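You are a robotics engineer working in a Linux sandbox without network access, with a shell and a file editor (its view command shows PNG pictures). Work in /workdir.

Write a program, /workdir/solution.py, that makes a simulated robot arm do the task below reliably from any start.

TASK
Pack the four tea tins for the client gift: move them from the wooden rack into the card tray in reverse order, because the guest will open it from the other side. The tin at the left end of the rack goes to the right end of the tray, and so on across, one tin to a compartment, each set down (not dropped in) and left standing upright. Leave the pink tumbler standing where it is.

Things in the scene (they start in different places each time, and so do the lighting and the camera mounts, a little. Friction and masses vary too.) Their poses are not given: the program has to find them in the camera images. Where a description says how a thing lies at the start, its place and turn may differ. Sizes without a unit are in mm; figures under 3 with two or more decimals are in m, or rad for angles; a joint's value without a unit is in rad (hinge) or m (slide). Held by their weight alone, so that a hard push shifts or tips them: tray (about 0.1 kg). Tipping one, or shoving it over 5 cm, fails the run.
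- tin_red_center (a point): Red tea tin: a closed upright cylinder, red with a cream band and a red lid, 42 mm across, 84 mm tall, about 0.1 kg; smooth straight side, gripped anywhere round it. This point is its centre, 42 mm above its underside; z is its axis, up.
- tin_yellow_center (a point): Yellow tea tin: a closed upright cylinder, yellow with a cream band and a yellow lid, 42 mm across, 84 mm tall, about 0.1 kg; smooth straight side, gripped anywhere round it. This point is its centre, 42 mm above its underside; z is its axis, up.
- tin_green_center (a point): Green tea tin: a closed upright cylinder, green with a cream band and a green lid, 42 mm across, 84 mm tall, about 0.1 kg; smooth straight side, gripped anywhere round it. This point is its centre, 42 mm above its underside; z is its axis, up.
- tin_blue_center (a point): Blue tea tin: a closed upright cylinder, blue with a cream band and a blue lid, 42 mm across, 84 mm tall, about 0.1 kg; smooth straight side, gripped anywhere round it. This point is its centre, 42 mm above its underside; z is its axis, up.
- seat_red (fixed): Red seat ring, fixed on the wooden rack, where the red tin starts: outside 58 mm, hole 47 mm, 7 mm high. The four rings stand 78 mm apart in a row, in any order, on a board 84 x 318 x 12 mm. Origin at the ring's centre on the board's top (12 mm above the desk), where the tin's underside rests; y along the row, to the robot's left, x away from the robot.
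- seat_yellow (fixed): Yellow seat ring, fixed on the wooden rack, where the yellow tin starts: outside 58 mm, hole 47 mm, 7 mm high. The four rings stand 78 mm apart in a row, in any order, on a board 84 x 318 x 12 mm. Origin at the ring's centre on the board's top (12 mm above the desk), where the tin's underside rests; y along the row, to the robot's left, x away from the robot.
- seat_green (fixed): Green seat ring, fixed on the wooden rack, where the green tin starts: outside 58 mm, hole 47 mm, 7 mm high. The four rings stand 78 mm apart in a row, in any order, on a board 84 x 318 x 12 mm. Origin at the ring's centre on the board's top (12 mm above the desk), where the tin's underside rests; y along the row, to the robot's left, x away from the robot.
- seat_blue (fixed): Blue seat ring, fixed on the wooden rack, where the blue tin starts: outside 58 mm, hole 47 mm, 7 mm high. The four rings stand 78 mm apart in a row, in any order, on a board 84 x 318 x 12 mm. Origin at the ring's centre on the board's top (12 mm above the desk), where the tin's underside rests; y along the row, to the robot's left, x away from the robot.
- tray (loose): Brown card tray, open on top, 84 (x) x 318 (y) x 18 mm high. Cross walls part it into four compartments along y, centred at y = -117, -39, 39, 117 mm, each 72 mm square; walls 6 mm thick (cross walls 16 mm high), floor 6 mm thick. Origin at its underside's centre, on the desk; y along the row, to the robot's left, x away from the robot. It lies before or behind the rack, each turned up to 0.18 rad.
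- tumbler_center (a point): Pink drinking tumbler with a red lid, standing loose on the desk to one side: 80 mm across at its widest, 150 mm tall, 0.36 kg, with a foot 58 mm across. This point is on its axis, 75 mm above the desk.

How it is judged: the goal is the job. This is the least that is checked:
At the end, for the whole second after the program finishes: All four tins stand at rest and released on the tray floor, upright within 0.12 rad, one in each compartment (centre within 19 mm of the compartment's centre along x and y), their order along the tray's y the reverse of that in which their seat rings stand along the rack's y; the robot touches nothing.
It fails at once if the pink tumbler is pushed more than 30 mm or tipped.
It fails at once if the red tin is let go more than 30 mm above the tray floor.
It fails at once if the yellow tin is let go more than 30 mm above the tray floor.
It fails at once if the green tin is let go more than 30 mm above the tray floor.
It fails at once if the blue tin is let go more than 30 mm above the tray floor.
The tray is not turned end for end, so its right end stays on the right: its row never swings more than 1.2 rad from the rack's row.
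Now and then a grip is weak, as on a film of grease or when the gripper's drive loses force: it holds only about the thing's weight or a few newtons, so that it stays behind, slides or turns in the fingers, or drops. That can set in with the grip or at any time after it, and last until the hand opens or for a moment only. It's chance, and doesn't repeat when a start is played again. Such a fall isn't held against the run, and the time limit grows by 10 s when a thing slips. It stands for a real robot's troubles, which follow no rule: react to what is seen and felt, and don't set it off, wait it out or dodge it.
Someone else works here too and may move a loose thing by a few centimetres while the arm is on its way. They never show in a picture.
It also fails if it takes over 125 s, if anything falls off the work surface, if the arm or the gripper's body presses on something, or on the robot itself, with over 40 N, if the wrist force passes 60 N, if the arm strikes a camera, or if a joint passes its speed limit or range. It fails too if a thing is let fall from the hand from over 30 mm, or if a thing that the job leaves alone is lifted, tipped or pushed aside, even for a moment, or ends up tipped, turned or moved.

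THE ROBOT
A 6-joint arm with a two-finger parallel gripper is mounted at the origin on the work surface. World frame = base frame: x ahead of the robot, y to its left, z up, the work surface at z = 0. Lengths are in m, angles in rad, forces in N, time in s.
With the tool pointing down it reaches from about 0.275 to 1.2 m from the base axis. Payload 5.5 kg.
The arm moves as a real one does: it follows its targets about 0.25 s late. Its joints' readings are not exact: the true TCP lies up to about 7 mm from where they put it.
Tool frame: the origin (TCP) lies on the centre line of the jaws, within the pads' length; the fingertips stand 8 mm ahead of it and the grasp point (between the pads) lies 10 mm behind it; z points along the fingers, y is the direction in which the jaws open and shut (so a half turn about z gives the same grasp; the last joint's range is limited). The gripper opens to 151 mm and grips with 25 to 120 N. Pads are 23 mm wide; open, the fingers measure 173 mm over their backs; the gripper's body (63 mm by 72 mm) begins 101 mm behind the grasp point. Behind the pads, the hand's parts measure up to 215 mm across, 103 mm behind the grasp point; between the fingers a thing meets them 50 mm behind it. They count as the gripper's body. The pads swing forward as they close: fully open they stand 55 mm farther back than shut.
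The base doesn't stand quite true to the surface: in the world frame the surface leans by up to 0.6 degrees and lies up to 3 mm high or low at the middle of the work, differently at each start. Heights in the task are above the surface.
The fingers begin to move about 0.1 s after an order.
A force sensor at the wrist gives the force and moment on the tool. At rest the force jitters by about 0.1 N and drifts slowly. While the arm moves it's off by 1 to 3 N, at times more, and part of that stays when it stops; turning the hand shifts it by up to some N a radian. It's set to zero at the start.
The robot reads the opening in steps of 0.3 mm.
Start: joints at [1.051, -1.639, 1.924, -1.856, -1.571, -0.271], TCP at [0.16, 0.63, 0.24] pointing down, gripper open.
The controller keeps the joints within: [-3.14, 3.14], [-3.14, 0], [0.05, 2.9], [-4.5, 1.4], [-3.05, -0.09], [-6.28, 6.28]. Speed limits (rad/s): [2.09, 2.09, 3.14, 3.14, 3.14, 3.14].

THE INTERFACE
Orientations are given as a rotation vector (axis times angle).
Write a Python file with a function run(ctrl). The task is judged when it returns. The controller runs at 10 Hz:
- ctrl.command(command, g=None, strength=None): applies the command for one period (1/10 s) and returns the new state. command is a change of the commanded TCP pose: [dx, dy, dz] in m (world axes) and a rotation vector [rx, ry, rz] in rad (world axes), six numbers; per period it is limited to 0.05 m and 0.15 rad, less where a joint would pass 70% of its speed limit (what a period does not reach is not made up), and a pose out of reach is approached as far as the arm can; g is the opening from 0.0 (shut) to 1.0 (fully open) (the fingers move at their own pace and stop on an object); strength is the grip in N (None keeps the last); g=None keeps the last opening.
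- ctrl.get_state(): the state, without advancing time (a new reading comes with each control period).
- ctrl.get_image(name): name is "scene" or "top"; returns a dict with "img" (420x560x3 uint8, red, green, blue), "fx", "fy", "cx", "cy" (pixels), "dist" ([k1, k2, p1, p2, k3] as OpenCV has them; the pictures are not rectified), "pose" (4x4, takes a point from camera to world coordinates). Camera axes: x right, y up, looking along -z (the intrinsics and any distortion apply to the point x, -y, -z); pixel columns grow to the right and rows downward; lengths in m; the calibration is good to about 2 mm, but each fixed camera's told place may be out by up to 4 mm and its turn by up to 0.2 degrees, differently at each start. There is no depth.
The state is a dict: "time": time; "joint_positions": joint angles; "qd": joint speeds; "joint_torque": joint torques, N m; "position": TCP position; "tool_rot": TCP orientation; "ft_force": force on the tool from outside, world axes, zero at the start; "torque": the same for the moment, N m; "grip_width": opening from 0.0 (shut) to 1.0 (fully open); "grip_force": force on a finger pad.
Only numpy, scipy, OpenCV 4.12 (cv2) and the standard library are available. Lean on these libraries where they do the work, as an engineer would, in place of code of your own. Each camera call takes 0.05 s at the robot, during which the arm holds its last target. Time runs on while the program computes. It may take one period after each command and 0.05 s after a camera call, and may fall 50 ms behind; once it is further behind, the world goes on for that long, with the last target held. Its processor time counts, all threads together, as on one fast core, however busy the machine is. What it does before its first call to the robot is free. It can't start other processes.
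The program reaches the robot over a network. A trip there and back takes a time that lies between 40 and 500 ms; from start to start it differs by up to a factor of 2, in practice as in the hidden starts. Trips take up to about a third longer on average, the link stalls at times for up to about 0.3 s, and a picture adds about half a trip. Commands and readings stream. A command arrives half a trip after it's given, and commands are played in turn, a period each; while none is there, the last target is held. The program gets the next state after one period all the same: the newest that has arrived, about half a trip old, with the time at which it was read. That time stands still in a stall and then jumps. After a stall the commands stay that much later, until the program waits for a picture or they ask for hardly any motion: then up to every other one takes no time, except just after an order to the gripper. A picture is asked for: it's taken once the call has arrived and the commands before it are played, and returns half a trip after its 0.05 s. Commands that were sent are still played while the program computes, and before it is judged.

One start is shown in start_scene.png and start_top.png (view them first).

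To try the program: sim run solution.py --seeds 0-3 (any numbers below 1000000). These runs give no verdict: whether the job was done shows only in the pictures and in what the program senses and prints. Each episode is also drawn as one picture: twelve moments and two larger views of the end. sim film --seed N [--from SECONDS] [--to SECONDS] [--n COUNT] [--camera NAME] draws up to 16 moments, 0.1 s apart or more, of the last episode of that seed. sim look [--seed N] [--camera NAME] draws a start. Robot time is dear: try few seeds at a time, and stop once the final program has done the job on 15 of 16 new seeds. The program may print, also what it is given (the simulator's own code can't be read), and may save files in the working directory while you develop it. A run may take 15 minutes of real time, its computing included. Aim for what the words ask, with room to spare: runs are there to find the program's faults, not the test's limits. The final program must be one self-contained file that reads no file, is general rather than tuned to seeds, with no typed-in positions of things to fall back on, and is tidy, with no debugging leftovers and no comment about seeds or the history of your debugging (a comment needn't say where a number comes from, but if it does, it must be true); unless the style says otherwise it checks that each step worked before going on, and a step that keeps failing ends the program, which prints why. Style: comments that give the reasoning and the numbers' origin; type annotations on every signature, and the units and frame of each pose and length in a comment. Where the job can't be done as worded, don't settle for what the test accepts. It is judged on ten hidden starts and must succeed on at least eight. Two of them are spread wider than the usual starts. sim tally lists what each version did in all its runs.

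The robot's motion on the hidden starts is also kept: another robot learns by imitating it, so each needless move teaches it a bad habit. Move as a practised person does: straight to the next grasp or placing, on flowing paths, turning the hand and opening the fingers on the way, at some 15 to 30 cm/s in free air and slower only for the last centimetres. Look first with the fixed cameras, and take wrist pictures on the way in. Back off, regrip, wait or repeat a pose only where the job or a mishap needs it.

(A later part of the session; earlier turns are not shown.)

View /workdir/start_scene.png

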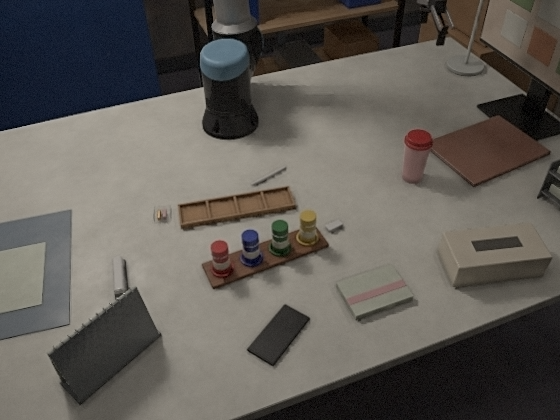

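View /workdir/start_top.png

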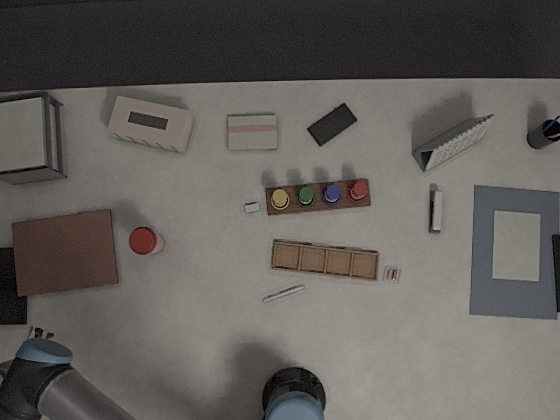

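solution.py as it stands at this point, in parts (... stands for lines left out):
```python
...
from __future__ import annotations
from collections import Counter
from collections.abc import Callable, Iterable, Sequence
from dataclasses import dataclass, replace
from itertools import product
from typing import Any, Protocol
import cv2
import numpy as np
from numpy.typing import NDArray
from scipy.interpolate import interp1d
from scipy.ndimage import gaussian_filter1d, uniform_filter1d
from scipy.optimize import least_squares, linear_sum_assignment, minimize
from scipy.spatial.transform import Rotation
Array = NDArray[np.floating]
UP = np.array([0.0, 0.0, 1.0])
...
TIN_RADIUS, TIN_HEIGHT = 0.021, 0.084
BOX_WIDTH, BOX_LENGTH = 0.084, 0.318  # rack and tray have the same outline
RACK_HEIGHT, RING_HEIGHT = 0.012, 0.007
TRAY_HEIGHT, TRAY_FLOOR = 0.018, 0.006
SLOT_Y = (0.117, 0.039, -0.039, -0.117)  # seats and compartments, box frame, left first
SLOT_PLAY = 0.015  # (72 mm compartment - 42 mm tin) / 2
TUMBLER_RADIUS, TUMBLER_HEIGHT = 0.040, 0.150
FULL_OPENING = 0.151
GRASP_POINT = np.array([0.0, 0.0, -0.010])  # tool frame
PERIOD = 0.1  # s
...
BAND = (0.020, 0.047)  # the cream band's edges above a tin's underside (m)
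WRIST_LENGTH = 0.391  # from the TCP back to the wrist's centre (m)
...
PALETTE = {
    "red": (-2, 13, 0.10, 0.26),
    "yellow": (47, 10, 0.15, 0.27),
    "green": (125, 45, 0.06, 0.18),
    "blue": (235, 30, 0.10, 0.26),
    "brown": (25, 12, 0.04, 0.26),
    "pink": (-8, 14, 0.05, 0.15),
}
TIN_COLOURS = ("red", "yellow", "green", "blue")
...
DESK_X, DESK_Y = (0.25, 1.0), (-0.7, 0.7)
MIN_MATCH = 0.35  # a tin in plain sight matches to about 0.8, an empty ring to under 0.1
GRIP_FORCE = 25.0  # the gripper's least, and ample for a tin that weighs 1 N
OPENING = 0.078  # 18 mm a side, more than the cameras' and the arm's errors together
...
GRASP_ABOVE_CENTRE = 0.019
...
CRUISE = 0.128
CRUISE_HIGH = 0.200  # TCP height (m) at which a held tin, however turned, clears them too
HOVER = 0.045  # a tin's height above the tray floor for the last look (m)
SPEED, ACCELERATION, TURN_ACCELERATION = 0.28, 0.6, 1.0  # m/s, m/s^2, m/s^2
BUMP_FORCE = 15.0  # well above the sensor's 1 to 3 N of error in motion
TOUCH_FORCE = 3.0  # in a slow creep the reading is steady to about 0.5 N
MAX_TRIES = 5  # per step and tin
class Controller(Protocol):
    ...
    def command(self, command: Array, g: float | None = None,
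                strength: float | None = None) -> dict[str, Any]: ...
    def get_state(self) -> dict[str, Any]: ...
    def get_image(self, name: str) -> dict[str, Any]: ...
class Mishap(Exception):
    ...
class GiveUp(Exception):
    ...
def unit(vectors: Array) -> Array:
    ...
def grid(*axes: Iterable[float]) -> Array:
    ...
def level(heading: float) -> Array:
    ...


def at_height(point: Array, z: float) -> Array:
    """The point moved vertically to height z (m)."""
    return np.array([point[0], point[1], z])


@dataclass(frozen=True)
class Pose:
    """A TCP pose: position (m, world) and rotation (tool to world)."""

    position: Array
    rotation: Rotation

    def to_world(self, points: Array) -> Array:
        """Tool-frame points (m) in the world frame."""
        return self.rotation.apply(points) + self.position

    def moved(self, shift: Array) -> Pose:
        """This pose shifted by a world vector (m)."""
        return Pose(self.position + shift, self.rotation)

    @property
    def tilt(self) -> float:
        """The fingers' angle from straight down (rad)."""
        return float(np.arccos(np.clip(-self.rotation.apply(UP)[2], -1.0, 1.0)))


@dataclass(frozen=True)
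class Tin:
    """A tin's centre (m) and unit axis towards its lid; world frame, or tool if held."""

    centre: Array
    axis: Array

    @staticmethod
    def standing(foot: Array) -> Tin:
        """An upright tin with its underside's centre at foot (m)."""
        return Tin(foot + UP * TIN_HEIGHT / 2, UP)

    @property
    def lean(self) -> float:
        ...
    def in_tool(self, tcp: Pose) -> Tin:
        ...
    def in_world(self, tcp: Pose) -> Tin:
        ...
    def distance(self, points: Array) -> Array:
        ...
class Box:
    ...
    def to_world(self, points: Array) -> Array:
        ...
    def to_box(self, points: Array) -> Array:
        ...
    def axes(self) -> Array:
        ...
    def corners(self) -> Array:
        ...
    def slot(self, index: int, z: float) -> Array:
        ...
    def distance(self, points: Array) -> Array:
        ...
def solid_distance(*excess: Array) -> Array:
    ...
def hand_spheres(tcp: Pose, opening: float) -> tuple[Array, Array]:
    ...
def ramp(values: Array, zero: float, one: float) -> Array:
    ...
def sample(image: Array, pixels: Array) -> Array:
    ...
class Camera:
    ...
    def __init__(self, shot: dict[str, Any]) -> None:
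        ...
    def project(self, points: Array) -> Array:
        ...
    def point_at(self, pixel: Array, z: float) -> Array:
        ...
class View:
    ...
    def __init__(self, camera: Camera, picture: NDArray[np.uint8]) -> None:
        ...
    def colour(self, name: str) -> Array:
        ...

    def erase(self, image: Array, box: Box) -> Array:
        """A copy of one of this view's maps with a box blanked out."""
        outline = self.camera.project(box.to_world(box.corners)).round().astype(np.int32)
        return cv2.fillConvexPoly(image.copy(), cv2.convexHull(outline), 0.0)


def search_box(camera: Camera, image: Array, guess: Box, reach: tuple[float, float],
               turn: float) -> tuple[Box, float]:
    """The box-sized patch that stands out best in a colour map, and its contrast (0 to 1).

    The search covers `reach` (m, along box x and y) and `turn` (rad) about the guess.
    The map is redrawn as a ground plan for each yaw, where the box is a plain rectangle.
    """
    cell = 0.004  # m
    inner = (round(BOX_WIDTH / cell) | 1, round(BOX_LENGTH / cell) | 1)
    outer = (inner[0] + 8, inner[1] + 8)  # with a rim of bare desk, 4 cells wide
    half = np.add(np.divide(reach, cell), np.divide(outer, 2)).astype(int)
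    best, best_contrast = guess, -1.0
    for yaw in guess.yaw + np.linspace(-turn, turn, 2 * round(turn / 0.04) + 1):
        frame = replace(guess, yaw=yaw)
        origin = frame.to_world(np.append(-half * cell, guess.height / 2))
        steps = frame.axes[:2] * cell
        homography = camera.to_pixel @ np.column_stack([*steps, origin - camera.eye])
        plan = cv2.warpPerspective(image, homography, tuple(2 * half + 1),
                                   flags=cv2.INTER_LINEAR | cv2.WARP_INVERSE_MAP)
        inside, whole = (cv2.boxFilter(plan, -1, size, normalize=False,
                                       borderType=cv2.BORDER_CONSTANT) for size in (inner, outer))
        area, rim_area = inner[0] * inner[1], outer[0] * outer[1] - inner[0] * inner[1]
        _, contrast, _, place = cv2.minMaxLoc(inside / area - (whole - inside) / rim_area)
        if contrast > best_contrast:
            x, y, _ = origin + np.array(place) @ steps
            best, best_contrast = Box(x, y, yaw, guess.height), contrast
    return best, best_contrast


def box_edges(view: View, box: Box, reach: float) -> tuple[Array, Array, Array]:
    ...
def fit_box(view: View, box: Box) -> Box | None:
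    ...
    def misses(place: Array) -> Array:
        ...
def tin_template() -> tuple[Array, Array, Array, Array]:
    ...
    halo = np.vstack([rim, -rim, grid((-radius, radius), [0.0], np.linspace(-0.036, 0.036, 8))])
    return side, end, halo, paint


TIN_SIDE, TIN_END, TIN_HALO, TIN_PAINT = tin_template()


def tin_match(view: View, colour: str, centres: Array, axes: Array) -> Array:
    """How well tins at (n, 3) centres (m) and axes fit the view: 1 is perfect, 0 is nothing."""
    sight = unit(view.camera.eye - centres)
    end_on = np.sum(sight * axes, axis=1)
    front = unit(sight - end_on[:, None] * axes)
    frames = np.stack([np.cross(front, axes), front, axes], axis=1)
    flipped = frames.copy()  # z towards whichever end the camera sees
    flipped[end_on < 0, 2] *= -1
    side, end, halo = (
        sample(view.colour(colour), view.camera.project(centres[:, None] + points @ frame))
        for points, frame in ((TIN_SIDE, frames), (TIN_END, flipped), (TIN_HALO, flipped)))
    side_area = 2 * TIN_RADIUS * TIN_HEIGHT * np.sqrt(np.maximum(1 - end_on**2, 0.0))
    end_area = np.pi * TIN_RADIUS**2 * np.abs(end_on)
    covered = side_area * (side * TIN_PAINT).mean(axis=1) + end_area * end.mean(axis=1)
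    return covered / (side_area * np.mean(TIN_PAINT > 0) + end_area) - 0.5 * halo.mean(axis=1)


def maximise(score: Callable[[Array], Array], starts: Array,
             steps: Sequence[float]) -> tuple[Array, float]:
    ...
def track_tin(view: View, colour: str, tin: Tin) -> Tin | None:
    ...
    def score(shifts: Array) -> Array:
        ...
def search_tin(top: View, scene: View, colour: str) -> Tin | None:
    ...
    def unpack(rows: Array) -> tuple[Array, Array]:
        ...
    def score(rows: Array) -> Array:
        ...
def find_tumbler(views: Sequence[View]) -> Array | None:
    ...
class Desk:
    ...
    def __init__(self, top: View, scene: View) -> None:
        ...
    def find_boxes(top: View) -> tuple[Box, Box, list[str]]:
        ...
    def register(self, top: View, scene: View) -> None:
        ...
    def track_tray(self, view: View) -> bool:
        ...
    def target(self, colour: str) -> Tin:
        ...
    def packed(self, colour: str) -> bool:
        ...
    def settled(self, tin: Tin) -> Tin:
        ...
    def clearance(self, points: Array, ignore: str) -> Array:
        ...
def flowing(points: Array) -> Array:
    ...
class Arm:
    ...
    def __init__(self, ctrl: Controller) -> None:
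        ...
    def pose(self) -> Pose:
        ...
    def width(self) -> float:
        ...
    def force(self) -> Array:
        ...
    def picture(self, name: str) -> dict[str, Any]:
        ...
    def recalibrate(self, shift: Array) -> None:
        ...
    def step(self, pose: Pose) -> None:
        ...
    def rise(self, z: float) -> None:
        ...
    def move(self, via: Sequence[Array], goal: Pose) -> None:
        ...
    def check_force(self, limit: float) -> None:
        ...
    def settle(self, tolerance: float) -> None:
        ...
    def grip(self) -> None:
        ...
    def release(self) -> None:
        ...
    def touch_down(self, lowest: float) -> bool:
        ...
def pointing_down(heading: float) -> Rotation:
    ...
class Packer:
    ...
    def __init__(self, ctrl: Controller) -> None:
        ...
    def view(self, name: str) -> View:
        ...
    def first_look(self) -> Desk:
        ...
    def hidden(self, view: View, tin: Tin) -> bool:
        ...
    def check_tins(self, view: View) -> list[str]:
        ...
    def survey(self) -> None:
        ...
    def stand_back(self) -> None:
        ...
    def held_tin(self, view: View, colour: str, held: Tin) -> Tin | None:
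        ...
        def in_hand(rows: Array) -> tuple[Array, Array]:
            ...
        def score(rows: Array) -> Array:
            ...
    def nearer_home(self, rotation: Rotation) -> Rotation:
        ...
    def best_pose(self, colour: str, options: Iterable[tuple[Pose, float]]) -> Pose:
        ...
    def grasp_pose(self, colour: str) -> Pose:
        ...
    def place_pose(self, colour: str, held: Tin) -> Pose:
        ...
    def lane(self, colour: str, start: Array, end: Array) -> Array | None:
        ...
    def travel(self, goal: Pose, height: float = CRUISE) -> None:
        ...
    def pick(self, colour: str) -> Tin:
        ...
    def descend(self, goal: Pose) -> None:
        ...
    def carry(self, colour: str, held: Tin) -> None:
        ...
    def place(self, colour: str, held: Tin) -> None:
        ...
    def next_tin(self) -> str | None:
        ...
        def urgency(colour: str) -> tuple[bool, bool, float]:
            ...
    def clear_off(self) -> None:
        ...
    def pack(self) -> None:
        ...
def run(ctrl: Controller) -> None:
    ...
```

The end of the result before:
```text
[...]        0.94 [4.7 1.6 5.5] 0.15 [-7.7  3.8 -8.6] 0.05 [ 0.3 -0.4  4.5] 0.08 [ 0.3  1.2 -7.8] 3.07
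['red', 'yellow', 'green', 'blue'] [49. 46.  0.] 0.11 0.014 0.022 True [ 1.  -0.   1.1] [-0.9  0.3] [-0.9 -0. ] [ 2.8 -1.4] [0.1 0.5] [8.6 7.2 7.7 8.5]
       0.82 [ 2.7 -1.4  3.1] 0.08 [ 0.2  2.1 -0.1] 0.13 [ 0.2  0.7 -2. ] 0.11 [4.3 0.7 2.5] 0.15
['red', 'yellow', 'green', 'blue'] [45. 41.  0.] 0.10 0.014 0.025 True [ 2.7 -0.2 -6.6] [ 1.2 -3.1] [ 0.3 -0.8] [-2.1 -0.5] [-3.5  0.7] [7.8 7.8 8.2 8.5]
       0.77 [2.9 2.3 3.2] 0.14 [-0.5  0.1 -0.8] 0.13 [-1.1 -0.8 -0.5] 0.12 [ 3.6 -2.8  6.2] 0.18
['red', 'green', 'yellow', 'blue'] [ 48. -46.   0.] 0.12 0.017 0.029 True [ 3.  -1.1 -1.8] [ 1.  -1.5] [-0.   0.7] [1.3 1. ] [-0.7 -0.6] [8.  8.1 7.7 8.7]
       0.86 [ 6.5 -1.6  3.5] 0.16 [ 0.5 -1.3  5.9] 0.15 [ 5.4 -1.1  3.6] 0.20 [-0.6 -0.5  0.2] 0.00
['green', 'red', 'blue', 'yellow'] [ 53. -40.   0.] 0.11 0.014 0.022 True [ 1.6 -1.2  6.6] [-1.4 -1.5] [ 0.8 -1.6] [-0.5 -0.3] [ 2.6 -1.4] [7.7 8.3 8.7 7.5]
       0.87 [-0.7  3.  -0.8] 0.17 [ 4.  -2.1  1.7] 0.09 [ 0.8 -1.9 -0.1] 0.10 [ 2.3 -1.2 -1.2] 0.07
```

```bash
cd /workdir; cat > wrap.txt <<'E'

import pickle, time as _time
_run = run
class Spy:
    def __init__(s,c): s.c=c; s.log=[]; s.pics=[]
    def command(s,cmd,g=None,strength=None):
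        cmd,g,strength=inject(s,cmd,g,strength)
        st=s.c.command(cmd,g,strength); s.log.append((np.array(cmd),g,st)); return st
    def get_state(s): return s.c.get_state()
    def get_image(s,n):
        t=s.c.get_state(); im=s.c.get_image(n); s.pics.append((n,len(s.log),t,s.c.get_state(),im)); return im
def inject(s,cmd,g,strength): return cmd,g,strength
#INJECT
def run(ctrl):
    spy=Spy(ctrl)
    import builtins
    globals()['print']=lambda *a: builtins.print(f"{ctrl.get_state()['time']:.1f}",*a)
    np.set_printoptions(precision=1,suppress=True)
    try: _run(spy)
    finally:
        f=f'/workdir/logs/r{_time.time_ns()%10**13//10**5}.pkl'
        pickle.dump((spy.log,spy.pics),open(f,'wb')); print(f)
E
cat > dev.sh <<'E'
#!/bin/bash
# usage: dev.sh seeds [inject-file]
cd /workdir
python3 - "$2" <<'P'
import sys
w=open('wrap.txt').read()
if sys.argv[1]: w=w.replace('#INJECT',open(sys.argv[1]).read())
open('dev.py','w').write(open('solution.py').read()+w)
P
sim run dev.py --seeds $1 | sed 's/np.float64//g; s/\(\.[0-9][0-9][0-9][0-9]\)[0-9]*\([,)]\)/\1\2/g'
E
chmod +x dev.sh; sed -i '/self.target_height = z/d' solution.py; ./dev.sh 0-3
```

```text
seed 0: ran (37.09 s, 1.04 s of it while the program computed)
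  peaks (forces smoothed over 0.04 s; joint_speed as a share of its limit): {'wrist_N': 15.31, 'joint_speed': 0.38}
  printed:
    7.4 DBG held red slide 0.2 turn 0.128 off -5.0 match 0.75
    7.4 DBG goal [658.4 -44.   57.1] tray Box(x=(0.6477), y=(0.0736), yaw=(0.0859), height=0.018) off [-4.3 -2.5  0. ]
    9.8 DBG felt True dz 1.8
    15.5 DBG held green slide 1.7 turn 0.169 off -0.1 match 0.68
    15.5 DBG goal [651.5  33.3  57.1] tray Box(x=(0.6474), y=(0.0736), yaw=(0.0820), height=0.018) off [-4.4 -2.5  0. ]
    18.0 DBG felt True dz 2.3
    20.3 While moving the yellow tin, the green tin is not where it was.
    28.2 DBG held green slide -26.8 turn 0.680 off 5.1 match 0.75
    28.2 DBG goal [656.9  32.3  66. ] tray Box(x=(0.6475), y=(0.0737), yaw=(0.0836), height=0.018) off [-2.5  2.2  0. ]
    31.0 DBG felt True dz 3.0
    34.2 While moving the yellow tin, the green tin is not where it was.
    35.7 Stopped: the green tin stands on its lid, and one grip cannot turn it over.
    35.7 /workdir/logs/r46064508.pkl
seed 1: ran (44.58 s, 0.98 s of it while the program computed)
  peaks (forces smoothed over 0.04 s; joint_speed as a share of its limit): {'wrist_N': 13.13, 'joint_speed': 0.26}
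  printed:
    7.7 DBG held yellow slide 0.0 turn 0.100 off -6.0 match 0.70
    7.7 DBG goal [392.3  59.3  57. ] tray Box(x=(0.3962), y=(0.1762), yaw=(-0.0341), height=0.018) off [-5.6 -2.2  0. ]
    9.5 DBG felt True dz 0.9
    15.4 DBG held red slide 2.2 turn 0.126 off -1.5 match 0.70
    15.4 DBG goal [395.  135.9  57.1] tray Box(x=(0.3959), y=(0.1760), yaw=(-0.0379), height=0.018) off [-7.  -2.7  0. ]
    18.1 DBG felt True dz 1.7
    24.5 DBG held blue slide 3.7 turn 0.171 off 0.2 match 0.72
    24.5 DBG goal [397.9 213.5  57.1] tray Box(x=(0.3959), y=(0.1760), yaw=(-0.0357), height=0.018) off [-6.8 -2.7  0. ]
    27.4 DBG felt True dz 1.4
    30.5 While moving the green tin, the red tin is not where it was.
    37.0 DBG held green slide 5.1 turn 0.259 off 0.4 match 0.68
    37.0 DBG goal [399.6 290.7  62.4] tray Box(x=(0.3956), y=(0.1763), yaw=(-0.0317), height=0.018) off [-6.4 -2.5  0. ]
    41.8 DBG felt True dz -3.4
    43.2 All four tins are seen standing in the tray, in reverse order.
    43.2 /workdir/logs/r46151205.pkl
seed 2: ran (51.95 s, 0.44 s of it while the program computed)
  peaks (forces smoothed over 0.04 s; joint_speed as a share of its limit): {'wrist_N': 22.69, 'joint_speed': 0.31}
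  printed:
    8.1 DBG held green slide 6.3 turn 0.237 off -2.7 match 0.68
    8.1 DBG goal [ 643.  -190.3   63.5] tray Box(x=(0.6596), y=(-0.0728), yaw=(-0.1546), height=0.018) off [-2.2 -1.6  0. ]
    12.5 DBG felt True dz -4.1
    14.6 While moving the blue tin, the green tin is not where it was.
    20.9 DBG held green slide -6.7 turn 0.410 off 7.2 match 0.71
    20.9 DBG goal [ 647.3 -191.    53. ] tray Box(x=(0.6603), y=(-0.0724), yaw=(-0.1431), height=0.018) off [2.2 4.1 0. ]
    23.7 DBG felt True dz 1.7
    30.5 DBG held blue slide 3.4 turn 0.143 off -6.7 match 0.79
    30.5 DBG goal [666.8 -34.5  57.1] tray Box(x=(0.6605), y=(-0.0719), yaw=(-0.1408), height=0.018) off [-3.3  0.2  0. ]
    32.5 DBG felt True dz 4.4
    38.3 DBG held red slide 1.8 turn 0.226 off 2.1 match 0.82
    38.3 DBG goal [ 655.4 -112.7   57.3] tray Box(x=(0.6601), y=(-0.0719), yaw=(-0.1429), height=0.018) off [-1.6  1.5  0. ]
    40.4 DBG felt True dz 4.0
    47.8 DBG held yellow slide 2.1 turn 0.111 off -1.5 match 0.81
    47.8 DBG goal [677.2  43.   57.1] tray Box(x=(0.6603), y=(-0.0720), yaw=(-0.1390), height=0.018) off [-2.8  0.6  0. ]
    49.4 DBG felt True dz 4.9
    50.6 All four tins are seen standing in the tray, in reverse order.
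    50.6 /workdir/logs/r46192190.pkl
seed 3: ran (46.94 s, 0.28 s of it while the program computed)
  peaks (forces smoothed over 0.04 s; joint_speed as a share of its limit): {'wrist_N': 34.26, 'joint_speed': 0.27}
  printed:
    8.4 DBG held red slide -1.3 turn 0.124 off -6.3 match 0.62
    8.4 DBG goal [ 461.7 -144.5   57.1] tray Box(x=(0.4752), y=(-0.0271), yaw=(-0.1198), height=0.018) off [-5.8 -2.3  0. ]
    11.8 DBG felt True dz -1.2
    16.6 While moving the green tin, the tin slipped out of the fingers.
    21.7 DBG held yellow slide 3.7 turn 0.146 off -4.4 match 0.72
    21.7 DBG goal [480.2  10.8  57.1] tray Box(x=(0.4750), y=(-0.0265), yaw=(-0.1204), height=0.018) off [-9.9 -3.8  0. ]
    25.0 DBG felt True dz -0.8
    30.9 DBG held blue slide 0.8 turn 0.171 off 1.0 match 0.68
    30.9 DBG goal [470.8 -67.3  57.1] tray Box(x=(0.4748), y=(-0.0270), yaw=(-0.1207), height=0.018) off [-9.  -3.5  0. ]
    34.6 DBG felt True dz -1.4
    40.9 DBG held green slide 2.9 turn 0.215 off -1.7 match 0.73
    40.9 DBG goal [489.2  88.   57.2] tray Box(x=(0.4745), y=(-0.0261), yaw=(-0.1185), height=0.018) off [-10.5  -4.1   0. ]
    43.9 DBG felt True dz 0.3
    45.6 All four tins are seen standing in the tray, in reverse order.
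    45.6 /workdir/logs/r46197726.pkl
seed 0 drawn, picture: /workdir/pics/film_21_0.png
seed 1 drawn, picture: /workdir/pics/film_21_1.png
seed 2 drawn, picture: /workdir/pics/film_21_2.png
seed 3 drawn, picture: /workdir/pics/film_21_3.png
4 run
```

```bash
cd /workdir; cat > show.py <<'E'
import pickle,numpy as np,cv2,sys,solution as S
from scipy.spatial.transform import Rotation as Rot
def crop(im,uv,w=45,h=55,f=4):
    p=cv2.copyMakeBorder(im,h,h,w,w,0);x,y=uv.astype(int)
    return cv2.resize(p[y:y+2*h,x:x+2*w],None,fx=f,fy=f,interpolation=cv2.INTER_CUBIC)
def sheet(ims,n,f='/tmp/z.png'):
    ims=ims+[ims[0]*0]*(-len(ims)%n)
    cv2.imwrite(f,np.vstack([np.hstack(ims[i:i+n]) for i in range(0,len(ims),n)])[...,::-1])
if __name__=='__main__':
  ims=[]
  for f in sys.argv[1:]:
    log,pics=pickle.load(open(f,'rb'))
    for n,k,s0,s,im in pics:
        if n=='scene' and .2<s['grip_width']<.3:
            c=S.Camera(im);u=cv2.remap(im['img'],*c.maps,1)
            ims.append(crop((u*1.4).clip(0,255).astype(np.uint8),c.project(s['position']),35,45))
  sheet(ims,6)
E
python3 show.py logs/r46064508.pkl logs/r46151205.pkl logs/r46192190.pkl logs/r46197726.pkl
```

View /tmp/z.png

View /workdir/pics/film_21_3.png

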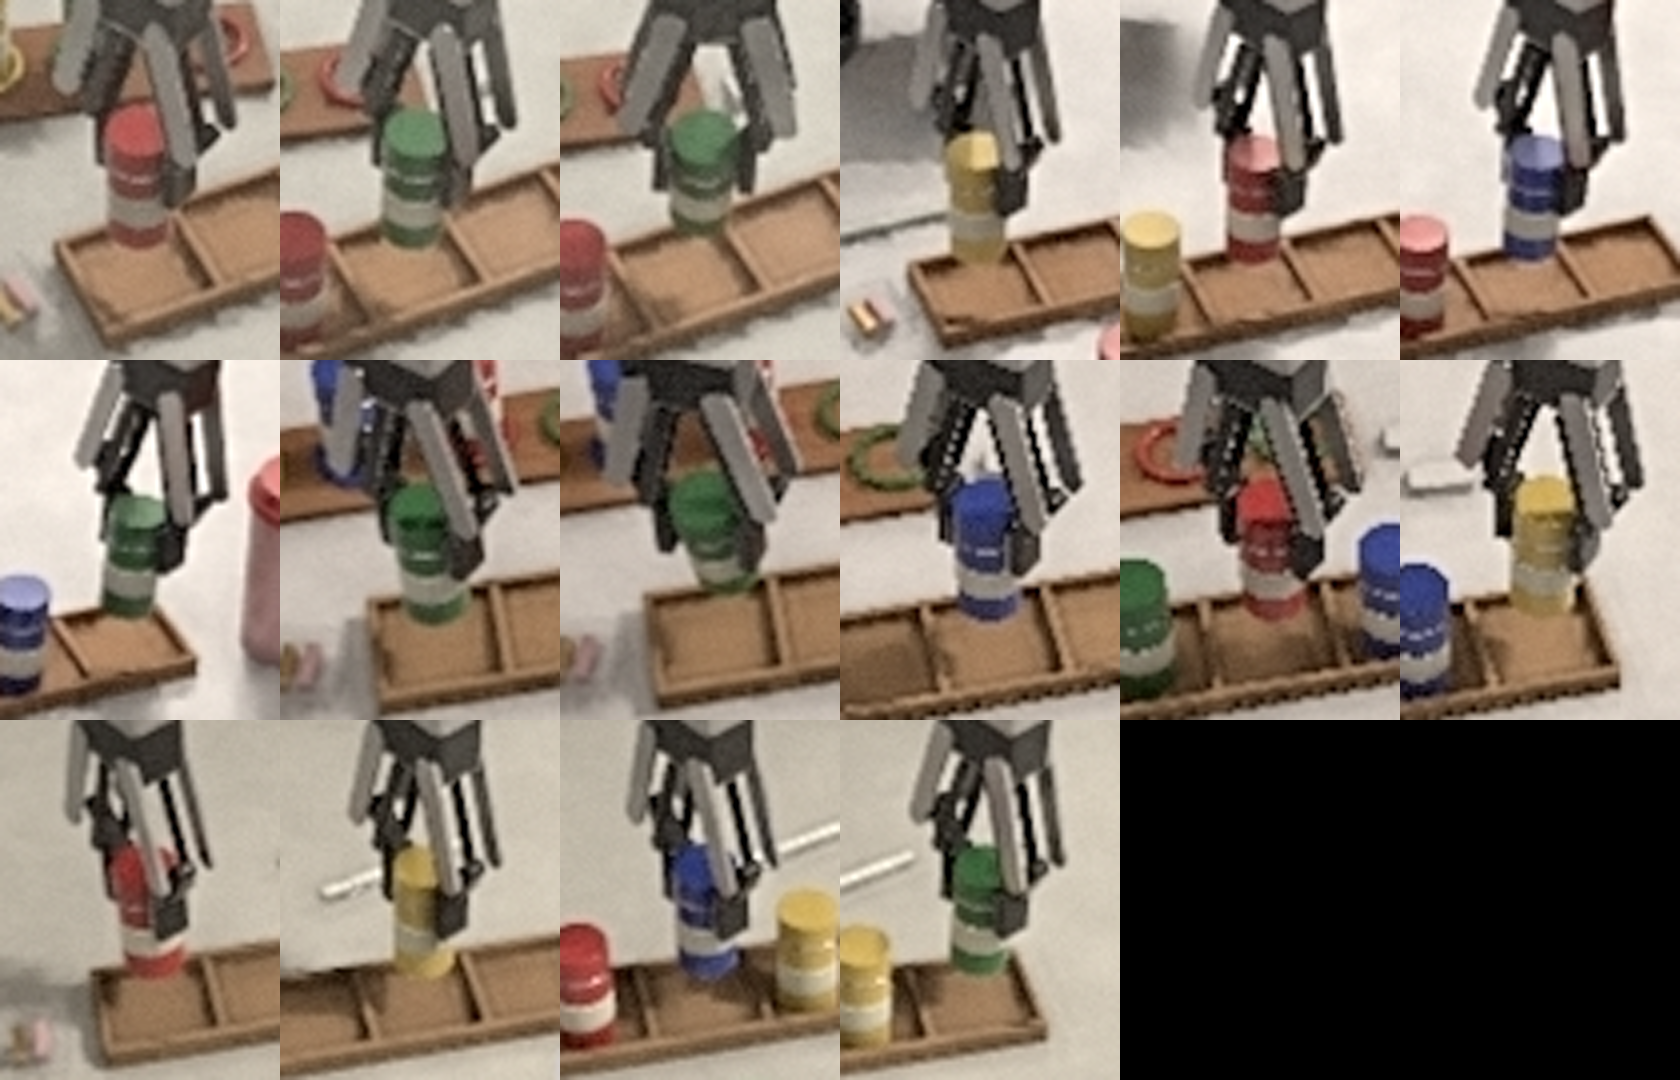

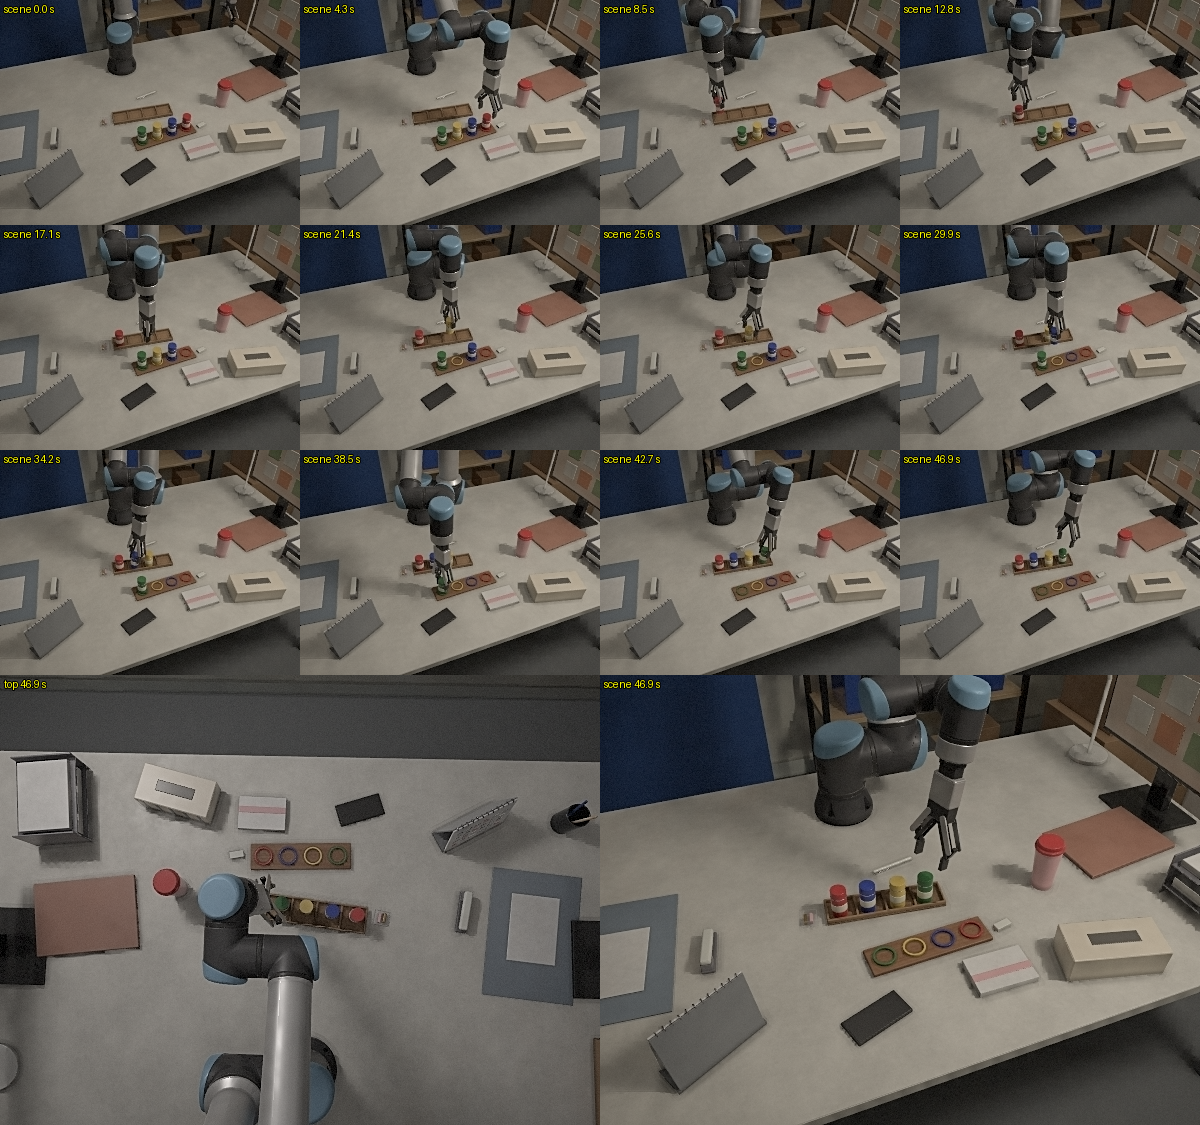

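```bash
cd /workdir; python3 - <<'E'
import re
s=open('solution.py').read()
def rep(a,b,n=1):
    global s
    assert s.count(a)==n,(a,s.count(a)); s=s.replace(a,b)
rep('''def tin_match(view: View, colour: str, centres: Array, axes: Array) -> Array:
    """How well tins at (n, 3) centres (m) and axes fit the view: 1 is perfect, 0 is nothing."""
    sight = unit(view.camera.eye - centres)''','''def tin_match(clue: Clue, centres: Array, axes: Array) -> Array:
    """How well tins at (n, 3) centres (m) and axes fit a clue: 1 is perfect, 0 is nothing."""
    sight = unit(clue.camera.eye - centres)''')
rep("sample(view.colour(colour), view.camera.project(centres","sample(clue.image, clue.camera.project(centres")
rep('''def search_box(''','''@dataclass(frozen=True)
class Clue:
    """Where a camera sees one tin's colour: 1 for yes, 0 for no, 0.5 for no telling."""

    camera: Camera
    image: Array


def search_box(''')
open('solution.py','w').write(s)
E
cat > t4.py <<'E'
import pickle,numpy as np,cv2,sys,solution as S
from show import *
np.set_printoptions(precision=1,suppress=True,linewidth=220)
runs={'r46064508':['red','green',None],'r46151205':['yellow','red','blue','green'],'r46192190':['green',None,'blue','red','yellow'],'r46197726':['red','yellow','blue','green']}
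ims=[]
for f,cols in runs.items():
    log,pics=pickle.load(open(f'logs/{f}.pkl','rb'))
    V=[S.View(S.Camera(pics[j][4]),pics[j][4]['img']) for j in (0,1)];D=S.Desk(*V);cam=V[1].camera
    H=[p for p in pics if p[0]=='scene' and .2<p[3]['grip_width']<.3]
    for c,(n,k,s0,s,im) in zip(cols,H):
        if c is None: continue
        j=k-1
        while log[j][1]==0: j-=1
        while log[j][2]['grip_force']<10: j+=1
        g=log[j][2]; grasp=S.Pose(g['position'],Rot.from_rotvec(g['tool_rot']))
        held=D.tins[c].in_tool(grasp); held=S.Tin(held.centre*(1,0,1),S.unit(held.axis*(1,0,1)))
        tcp=S.Pose(s['position'],Rot.from_rotvec(s['tool_rot'])); v=S.View(cam,im['img'])
        steps=np.array([.003,.1,.003])
        def in_hand(rows):
            turns = Rot.from_rotvec(rows[:, 1:2] * (0, 1, 0))
            centres = turns.apply(held.centre - rows[:, :1] * held.axis - S.GRASP_POINT)
            return tcp.to_world(centres + S.GRASP_POINT + rows[:, 2:] * (0, 1, 0)), tcp.rotation.apply(turns.apply(held.axis))
        m=v.colour(c); C=v.saturation*cv2.GaussianBlur(cv2.remap(im['img'],*cam.maps,1)*cam.gain,(0,0),.7).max(2)
        m2=m*S.ramp(C/(cv2.dilate(C*m,np.ones((5,5)))+1e-3),.25,.65)
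        side=np.sign(tcp.rotation.apply((0,1,0))@(cam.eye-tcp.position))
        P=S.grid((-.014,.014),(.019*side,.036*side),(.008,-.04)); P=np.vstack([P,S.grid((-.018,.018),(.019*side,.06*side),[-.04,-.08])])
        mask=np.zeros_like(m)
        for Q in (P[:8],P[8:]): cv2.fillConvexPoly(mask,cv2.convexHull(cam.project(tcp.to_world(Q)).round().astype(np.int32)),.5)
        out=f'{f} {c:6} v{np.linalg.norm(s["position"]-s0["position"])*1e3:4.1f} {held.centre*1e3}'
        for M in (np.maximum(m,mask),np.maximum(m2,mask)):
            sc=lambda r:S.tin_match(S.Clue(cam,M),*in_hand(r))
            p,q=S.maximise(sc,S.grid(np.arange(0,.04,.006),np.linspace(-.6,.6,7),(-.006,0,.006)),steps)
            p1,q1=S.maximise(lambda r:sc(np.pad(r,((0,0),(2,0)))),np.zeros((1,1)),[.003])
            out+=f' | {p[0]*1e3:5.1f} {p[1]:5.2f} {p[2]*1e3:5.1f} {q:.2f}  only {p1[0]*1e3:5.1f} {q1:.2f}'
        print(out)
        u=(cv2.remap(im['img'],*cam.maps,1)*1.4).clip(0,255).astype(np.uint8);uv=cam.project(tcp.position)
        ims+=[crop(x,uv,20,35) for x in (u,(np.dstack([np.maximum(m,mask)]*3)*255).astype(np.uint8),(np.dstack([M]*3)*255).astype(np.uint8))]
sheet(ims,12)
E
python3 t4.py
```

View /tmp/z.png

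```text
r46064508 red    v 6.8 [ 0.3 -0.   9.4] |   0.6  0.13  -5.2 0.66  only  -5.3 0.63 |   0.2  0.13  -4.5 0.61  only  -4.6 0.59
r46064508 green  v 6.6 [ 0.3 -0.   9.3] |   4.1  0.24  -5.2 0.60  only  -4.0 0.54 |   4.5  0.23  -4.9 0.57  only  -3.4 0.50
r46151205 yellow v 4.8 [ 0.1 -0.   9.3] |  -0.3  0.08  -5.9 0.61  only  -7.0 0.60 |  -0.1  0.05  -2.8 0.59  only  -3.8 0.58
r46151205 red    v 5.0 [ 0.  -0.   9.1] |   2.3  0.13  -8.0 0.62  only  -7.5 0.60 |   3.2  0.13  -8.3 0.61  only  -4.9 0.58
r46151205 blue   v 5.1 [ 0.1 -0.   9.1] |   1.4  0.06  -3.2 0.62  only  -2.3 0.60 |   1.0  0.10  -1.9 0.59  only  -2.3 0.58
r46151205 green  v 4.6 [ 0.3 -0.   9.2] |   6.4  0.27  -8.3 0.60  only  -5.2 0.53 |   6.3  0.27  -7.8 0.58  only  -4.0 0.51
r46192190 green  v 5.8 [0.1 0.  9.1] |   0.2  0.18   2.3 0.60  only  -2.0 0.54 |   2.7  0.20   0.8 0.57  only   1.8 0.50
r46192190 blue   v 7.1 [2.3 0.  9.3] |   4.2  0.14  -3.0 0.71  only  -2.2 0.66 |   2.6  0.14   0.5 0.64  only   0.5 0.59
r46192190 red    v 5.7 [ 2.9 -0.   9.6] |   3.0  0.17  -2.0 0.71  only  -3.5 0.65 |   4.0  0.19  -0.6 0.64  only  -2.4 0.58
r46192190 yellow v 7.6 [2.7 0.  9.5] |   3.7  0.16  -3.0 0.73  only  -1.9 0.68 |   5.1  0.18  -2.1 0.70  only  -1.0 0.64
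r46197726 red    v 4.3 [ 0.2 -0.   9.5] |  -8.4  0.03  -0.6 0.59  only  -6.4 0.52 |  -7.1  0.03  -0.7 0.54  only  -4.1 0.48
r46197726 yellow v 4.3 [ 0.1 -0.   9.2] |   3.5  0.14  -9.9 0.65  only  -8.2 0.61 |   3.4  0.12  -9.2 0.63  only  -7.1 0.59
r46197726 blue   v 7.7 [ 0.3 -0.   9.2] |   0.4  0.18  -8.6 0.60  only  -7.2 0.56 |  -4.4  0.12  -4.0 0.52  only  -8.3 0.48
r46197726 green  v 6.9 [ 0.6 -0.   9.4] |  -2.6  0.16  -4.9 0.64  only  -9.4 0.58 |  -2.4  0.17  -4.8 0.60  only  -6.2 0.54
```

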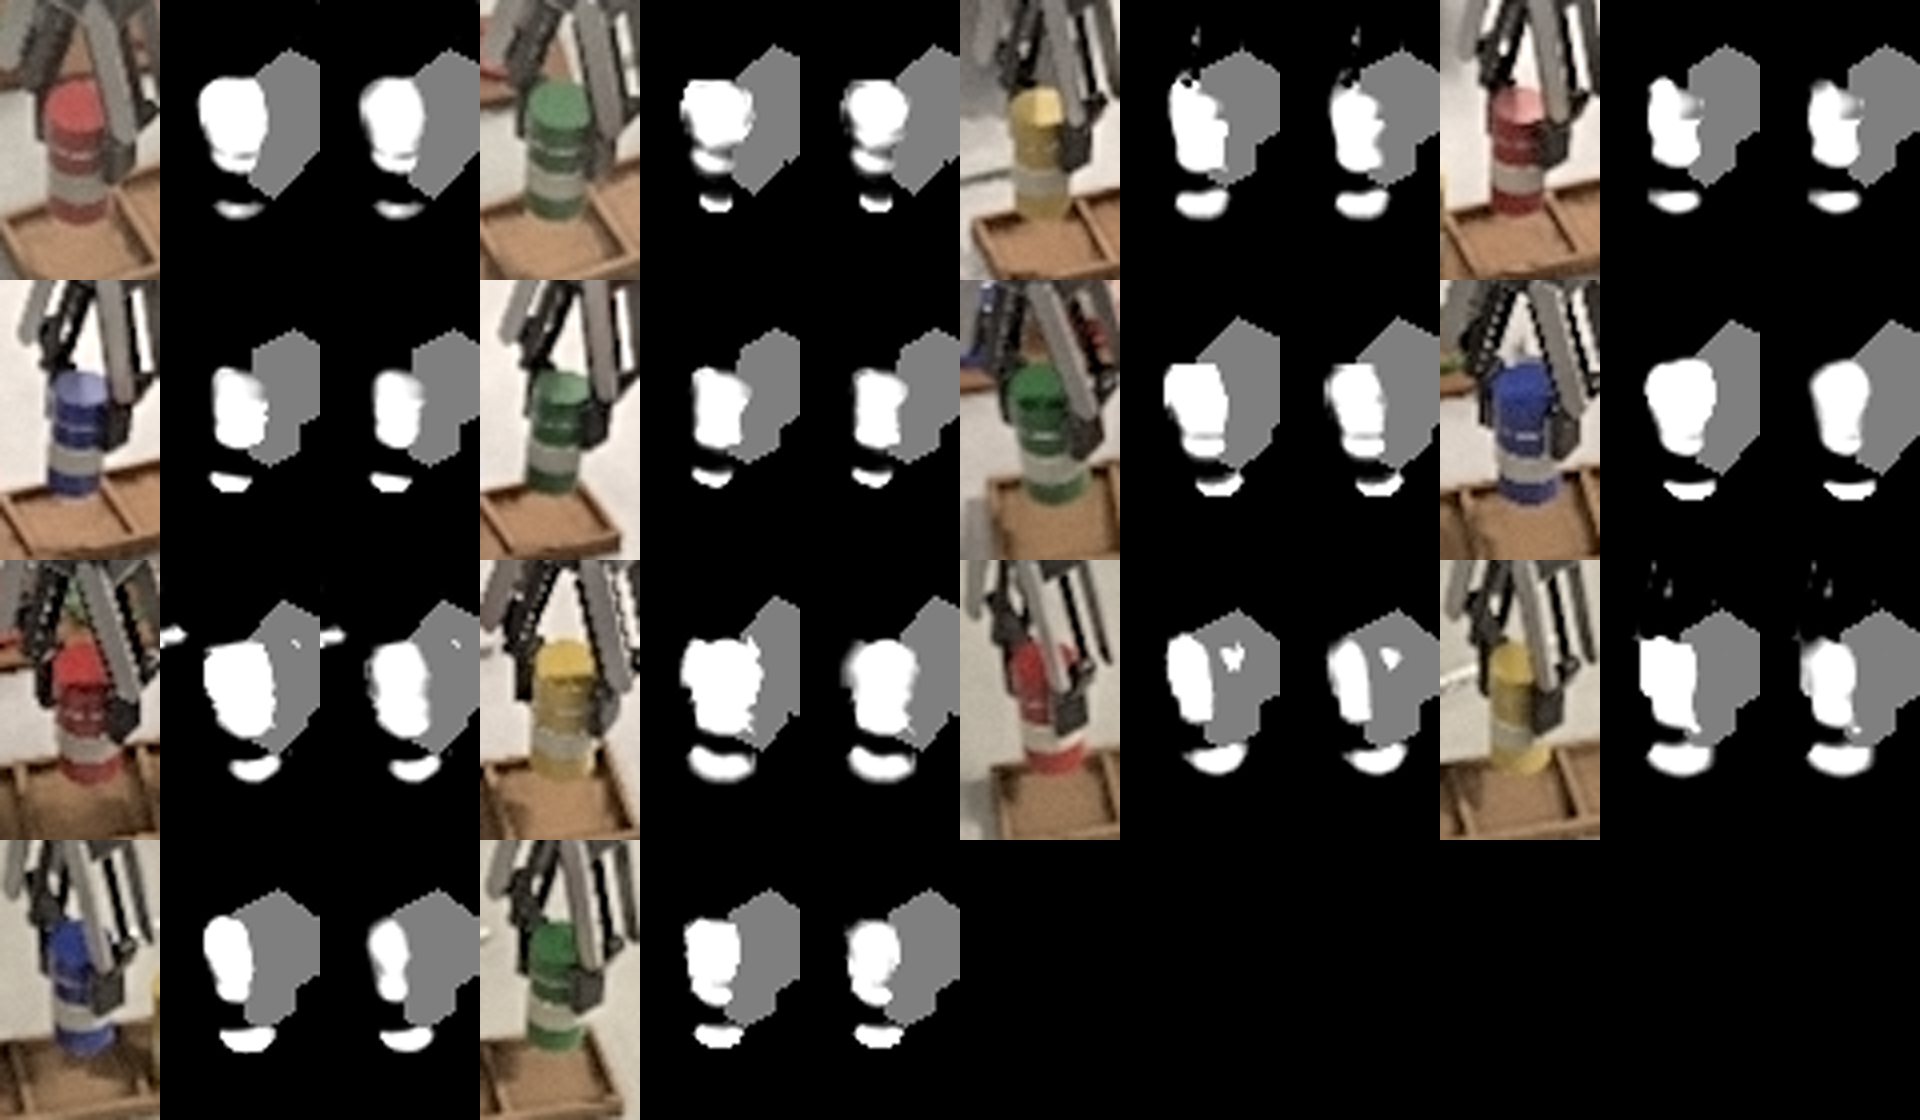

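```bash
cd /workdir; python3 - <<'E'
s=open('t4.py').read()
s=s.replace("        side=np.sign","""        rgb=cv2.remap(im['img'],*cam.maps,1)*cam.gain
        b=cv2.cvtColor(np.float32([[[26,1,1]]]),cv2.COLOR_HSV2RGB)[0,0]; t=cv2.cvtColor(np.float32([[[S.PALETTE[c][0]%360,1,1]]]),cv2.COLOR_HSV2RGB)[0,0]
        nrm=np.cross(b,np.ones(3)); nrm=(nrm/(nrm@t)).astype(np.float32)
        al=cv2.GaussianBlur(rgb@nrm,(0,0),.5)
        pk=cv2.dilate(al*(m>.5),np.ones((5,5)))
        m0=m; m=S.ramp(al/(pk+1e-4),.2,.8)*(pk>.02)
        k=(m0>.5).astype(np.float32); mean=cv2.blur(al*k,(7,7))/(cv2.blur(k,(7,7))+1e-4)
        m2=S.ramp(al/(mean+1e-4),.25,.95)*(mean>.02)
        side=np.sign""")
s=s.replace("np.maximum(m,mask),np.maximum(m2,mask))","np.maximum(m,mask),np.maximum(m2,mask),m2)")
open('t4.py','w').write(s)
E
python3 t4.py
```

View /tmp/z.png

```text
r46064508 red    v 6.8 [ 0.3 -0.   9.4] |   1.1  0.07  -2.6 0.60  only  -3.6 0.58 |   0.8  0.07  -2.7 0.67  only  -3.9 0.66 |   1.7  0.10  -4.6 0.76  only  -4.8 0.74
r46064508 green  v 6.6 [ 0.3 -0.   9.3] |   6.5  0.18  -6.9 0.61  only  -3.4 0.54 |   5.4  0.15  -6.9 0.61  only  -3.6 0.56 |   4.6  0.13  -6.2 0.70  only  -6.3 0.65
r46151205 yellow v 4.8 [ 0.1 -0.   9.3] |   5.9  0.08  -8.1 0.52  only  -4.3 0.49 |   3.8  0.07  -6.8 0.55  only  -4.3 0.54 |   4.5  0.09  -8.2 0.62  only  -4.7 0.59
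r46151205 red    v 5.0 [ 0.  -0.   9.1] |   5.1  0.08 -11.2 0.63  only  -5.6 0.61 |   6.1  0.13 -10.4 0.66  only  -5.2 0.64 |   5.9  0.16 -10.5 0.75  only  -6.2 0.72
r46151205 blue   v 5.1 [ 0.1 -0.   9.1] |   2.7 -0.01  -7.8 0.67  only  -6.0 0.65 |   2.8  0.03  -6.8 0.68  only  -4.3 0.67 |   2.1  0.03  -6.4 0.77  only  -4.5 0.76
r46151205 green  v 4.6 [ 0.3 -0.   9.2] |   4.7  0.09  -9.0 0.59  only  -6.0 0.56 |   4.5  0.11  -7.7 0.60  only  -5.1 0.57 |   5.1  0.15  -9.0 0.68  only  -6.0 0.64
r46192190 green  v 5.8 [0.1 0.  9.1] |   4.6  0.12  -1.3 0.56  only   0.5 0.52 |   5.1  0.12  -1.4 0.59  only   3.2 0.56 |   9.4  0.16  -5.4 0.66  only   2.0 0.60
r46192190 blue   v 7.1 [2.3 0.  9.3] |   4.4  0.10  -2.2 0.65  only   0.1 0.62 |   3.1  0.09  -1.3 0.68  only  -0.5 0.66 |   6.5  0.14  -4.0 0.77  only  -1.4 0.73
r46192190 red    v 5.7 [ 2.9 -0.   9.6] |   3.5  0.13  -1.5 0.59  only  -1.2 0.55 |   3.7  0.14  -1.3 0.66  only   1.4 0.62 |   6.5  0.18  -3.5 0.76  only   0.1 0.69
r46192190 yellow v 7.6 [2.7 0.  9.5] |   2.6  0.05  -1.3 0.54  only  -0.5 0.52 |   5.5  0.09  -1.9 0.59  only  -1.2 0.57 |   5.3  0.09  -1.8 0.66  only  -1.6 0.63
r46197726 red    v 4.3 [ 0.2 -0.   9.5] |  -8.3  0.04   4.0 0.51  only  -3.4 0.46 |  -8.4  0.05   2.7 0.57  only  -3.8 0.49 |   1.6  0.14  -7.8 0.61  only  -6.4 0.56
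r46197726 yellow v 4.3 [ 0.1 -0.   9.2] |   6.8  0.15 -10.1 0.46  only  -5.6 0.43 |   4.4  0.14  -9.5 0.53  only  -5.2 0.50 |   5.4  0.14 -10.4 0.59  only  -6.8 0.52
r46197726 blue   v 7.7 [ 0.3 -0.   9.2] |  -4.3  0.02  -3.5 0.52  only  -6.7 0.49 |  -4.3  0.06  -3.4 0.56  only  -7.5 0.54 |   3.3  0.15 -11.8 0.65  only  -8.3 0.62
r46197726 green  v 6.9 [ 0.6 -0.   9.4] |   0.1  0.10  -6.8 0.52  only  -6.0 0.48 |   0.1  0.10  -7.0 0.56  only  -7.0 0.54 |   4.9  0.16 -12.6 0.65  only  -8.2 0.60
```

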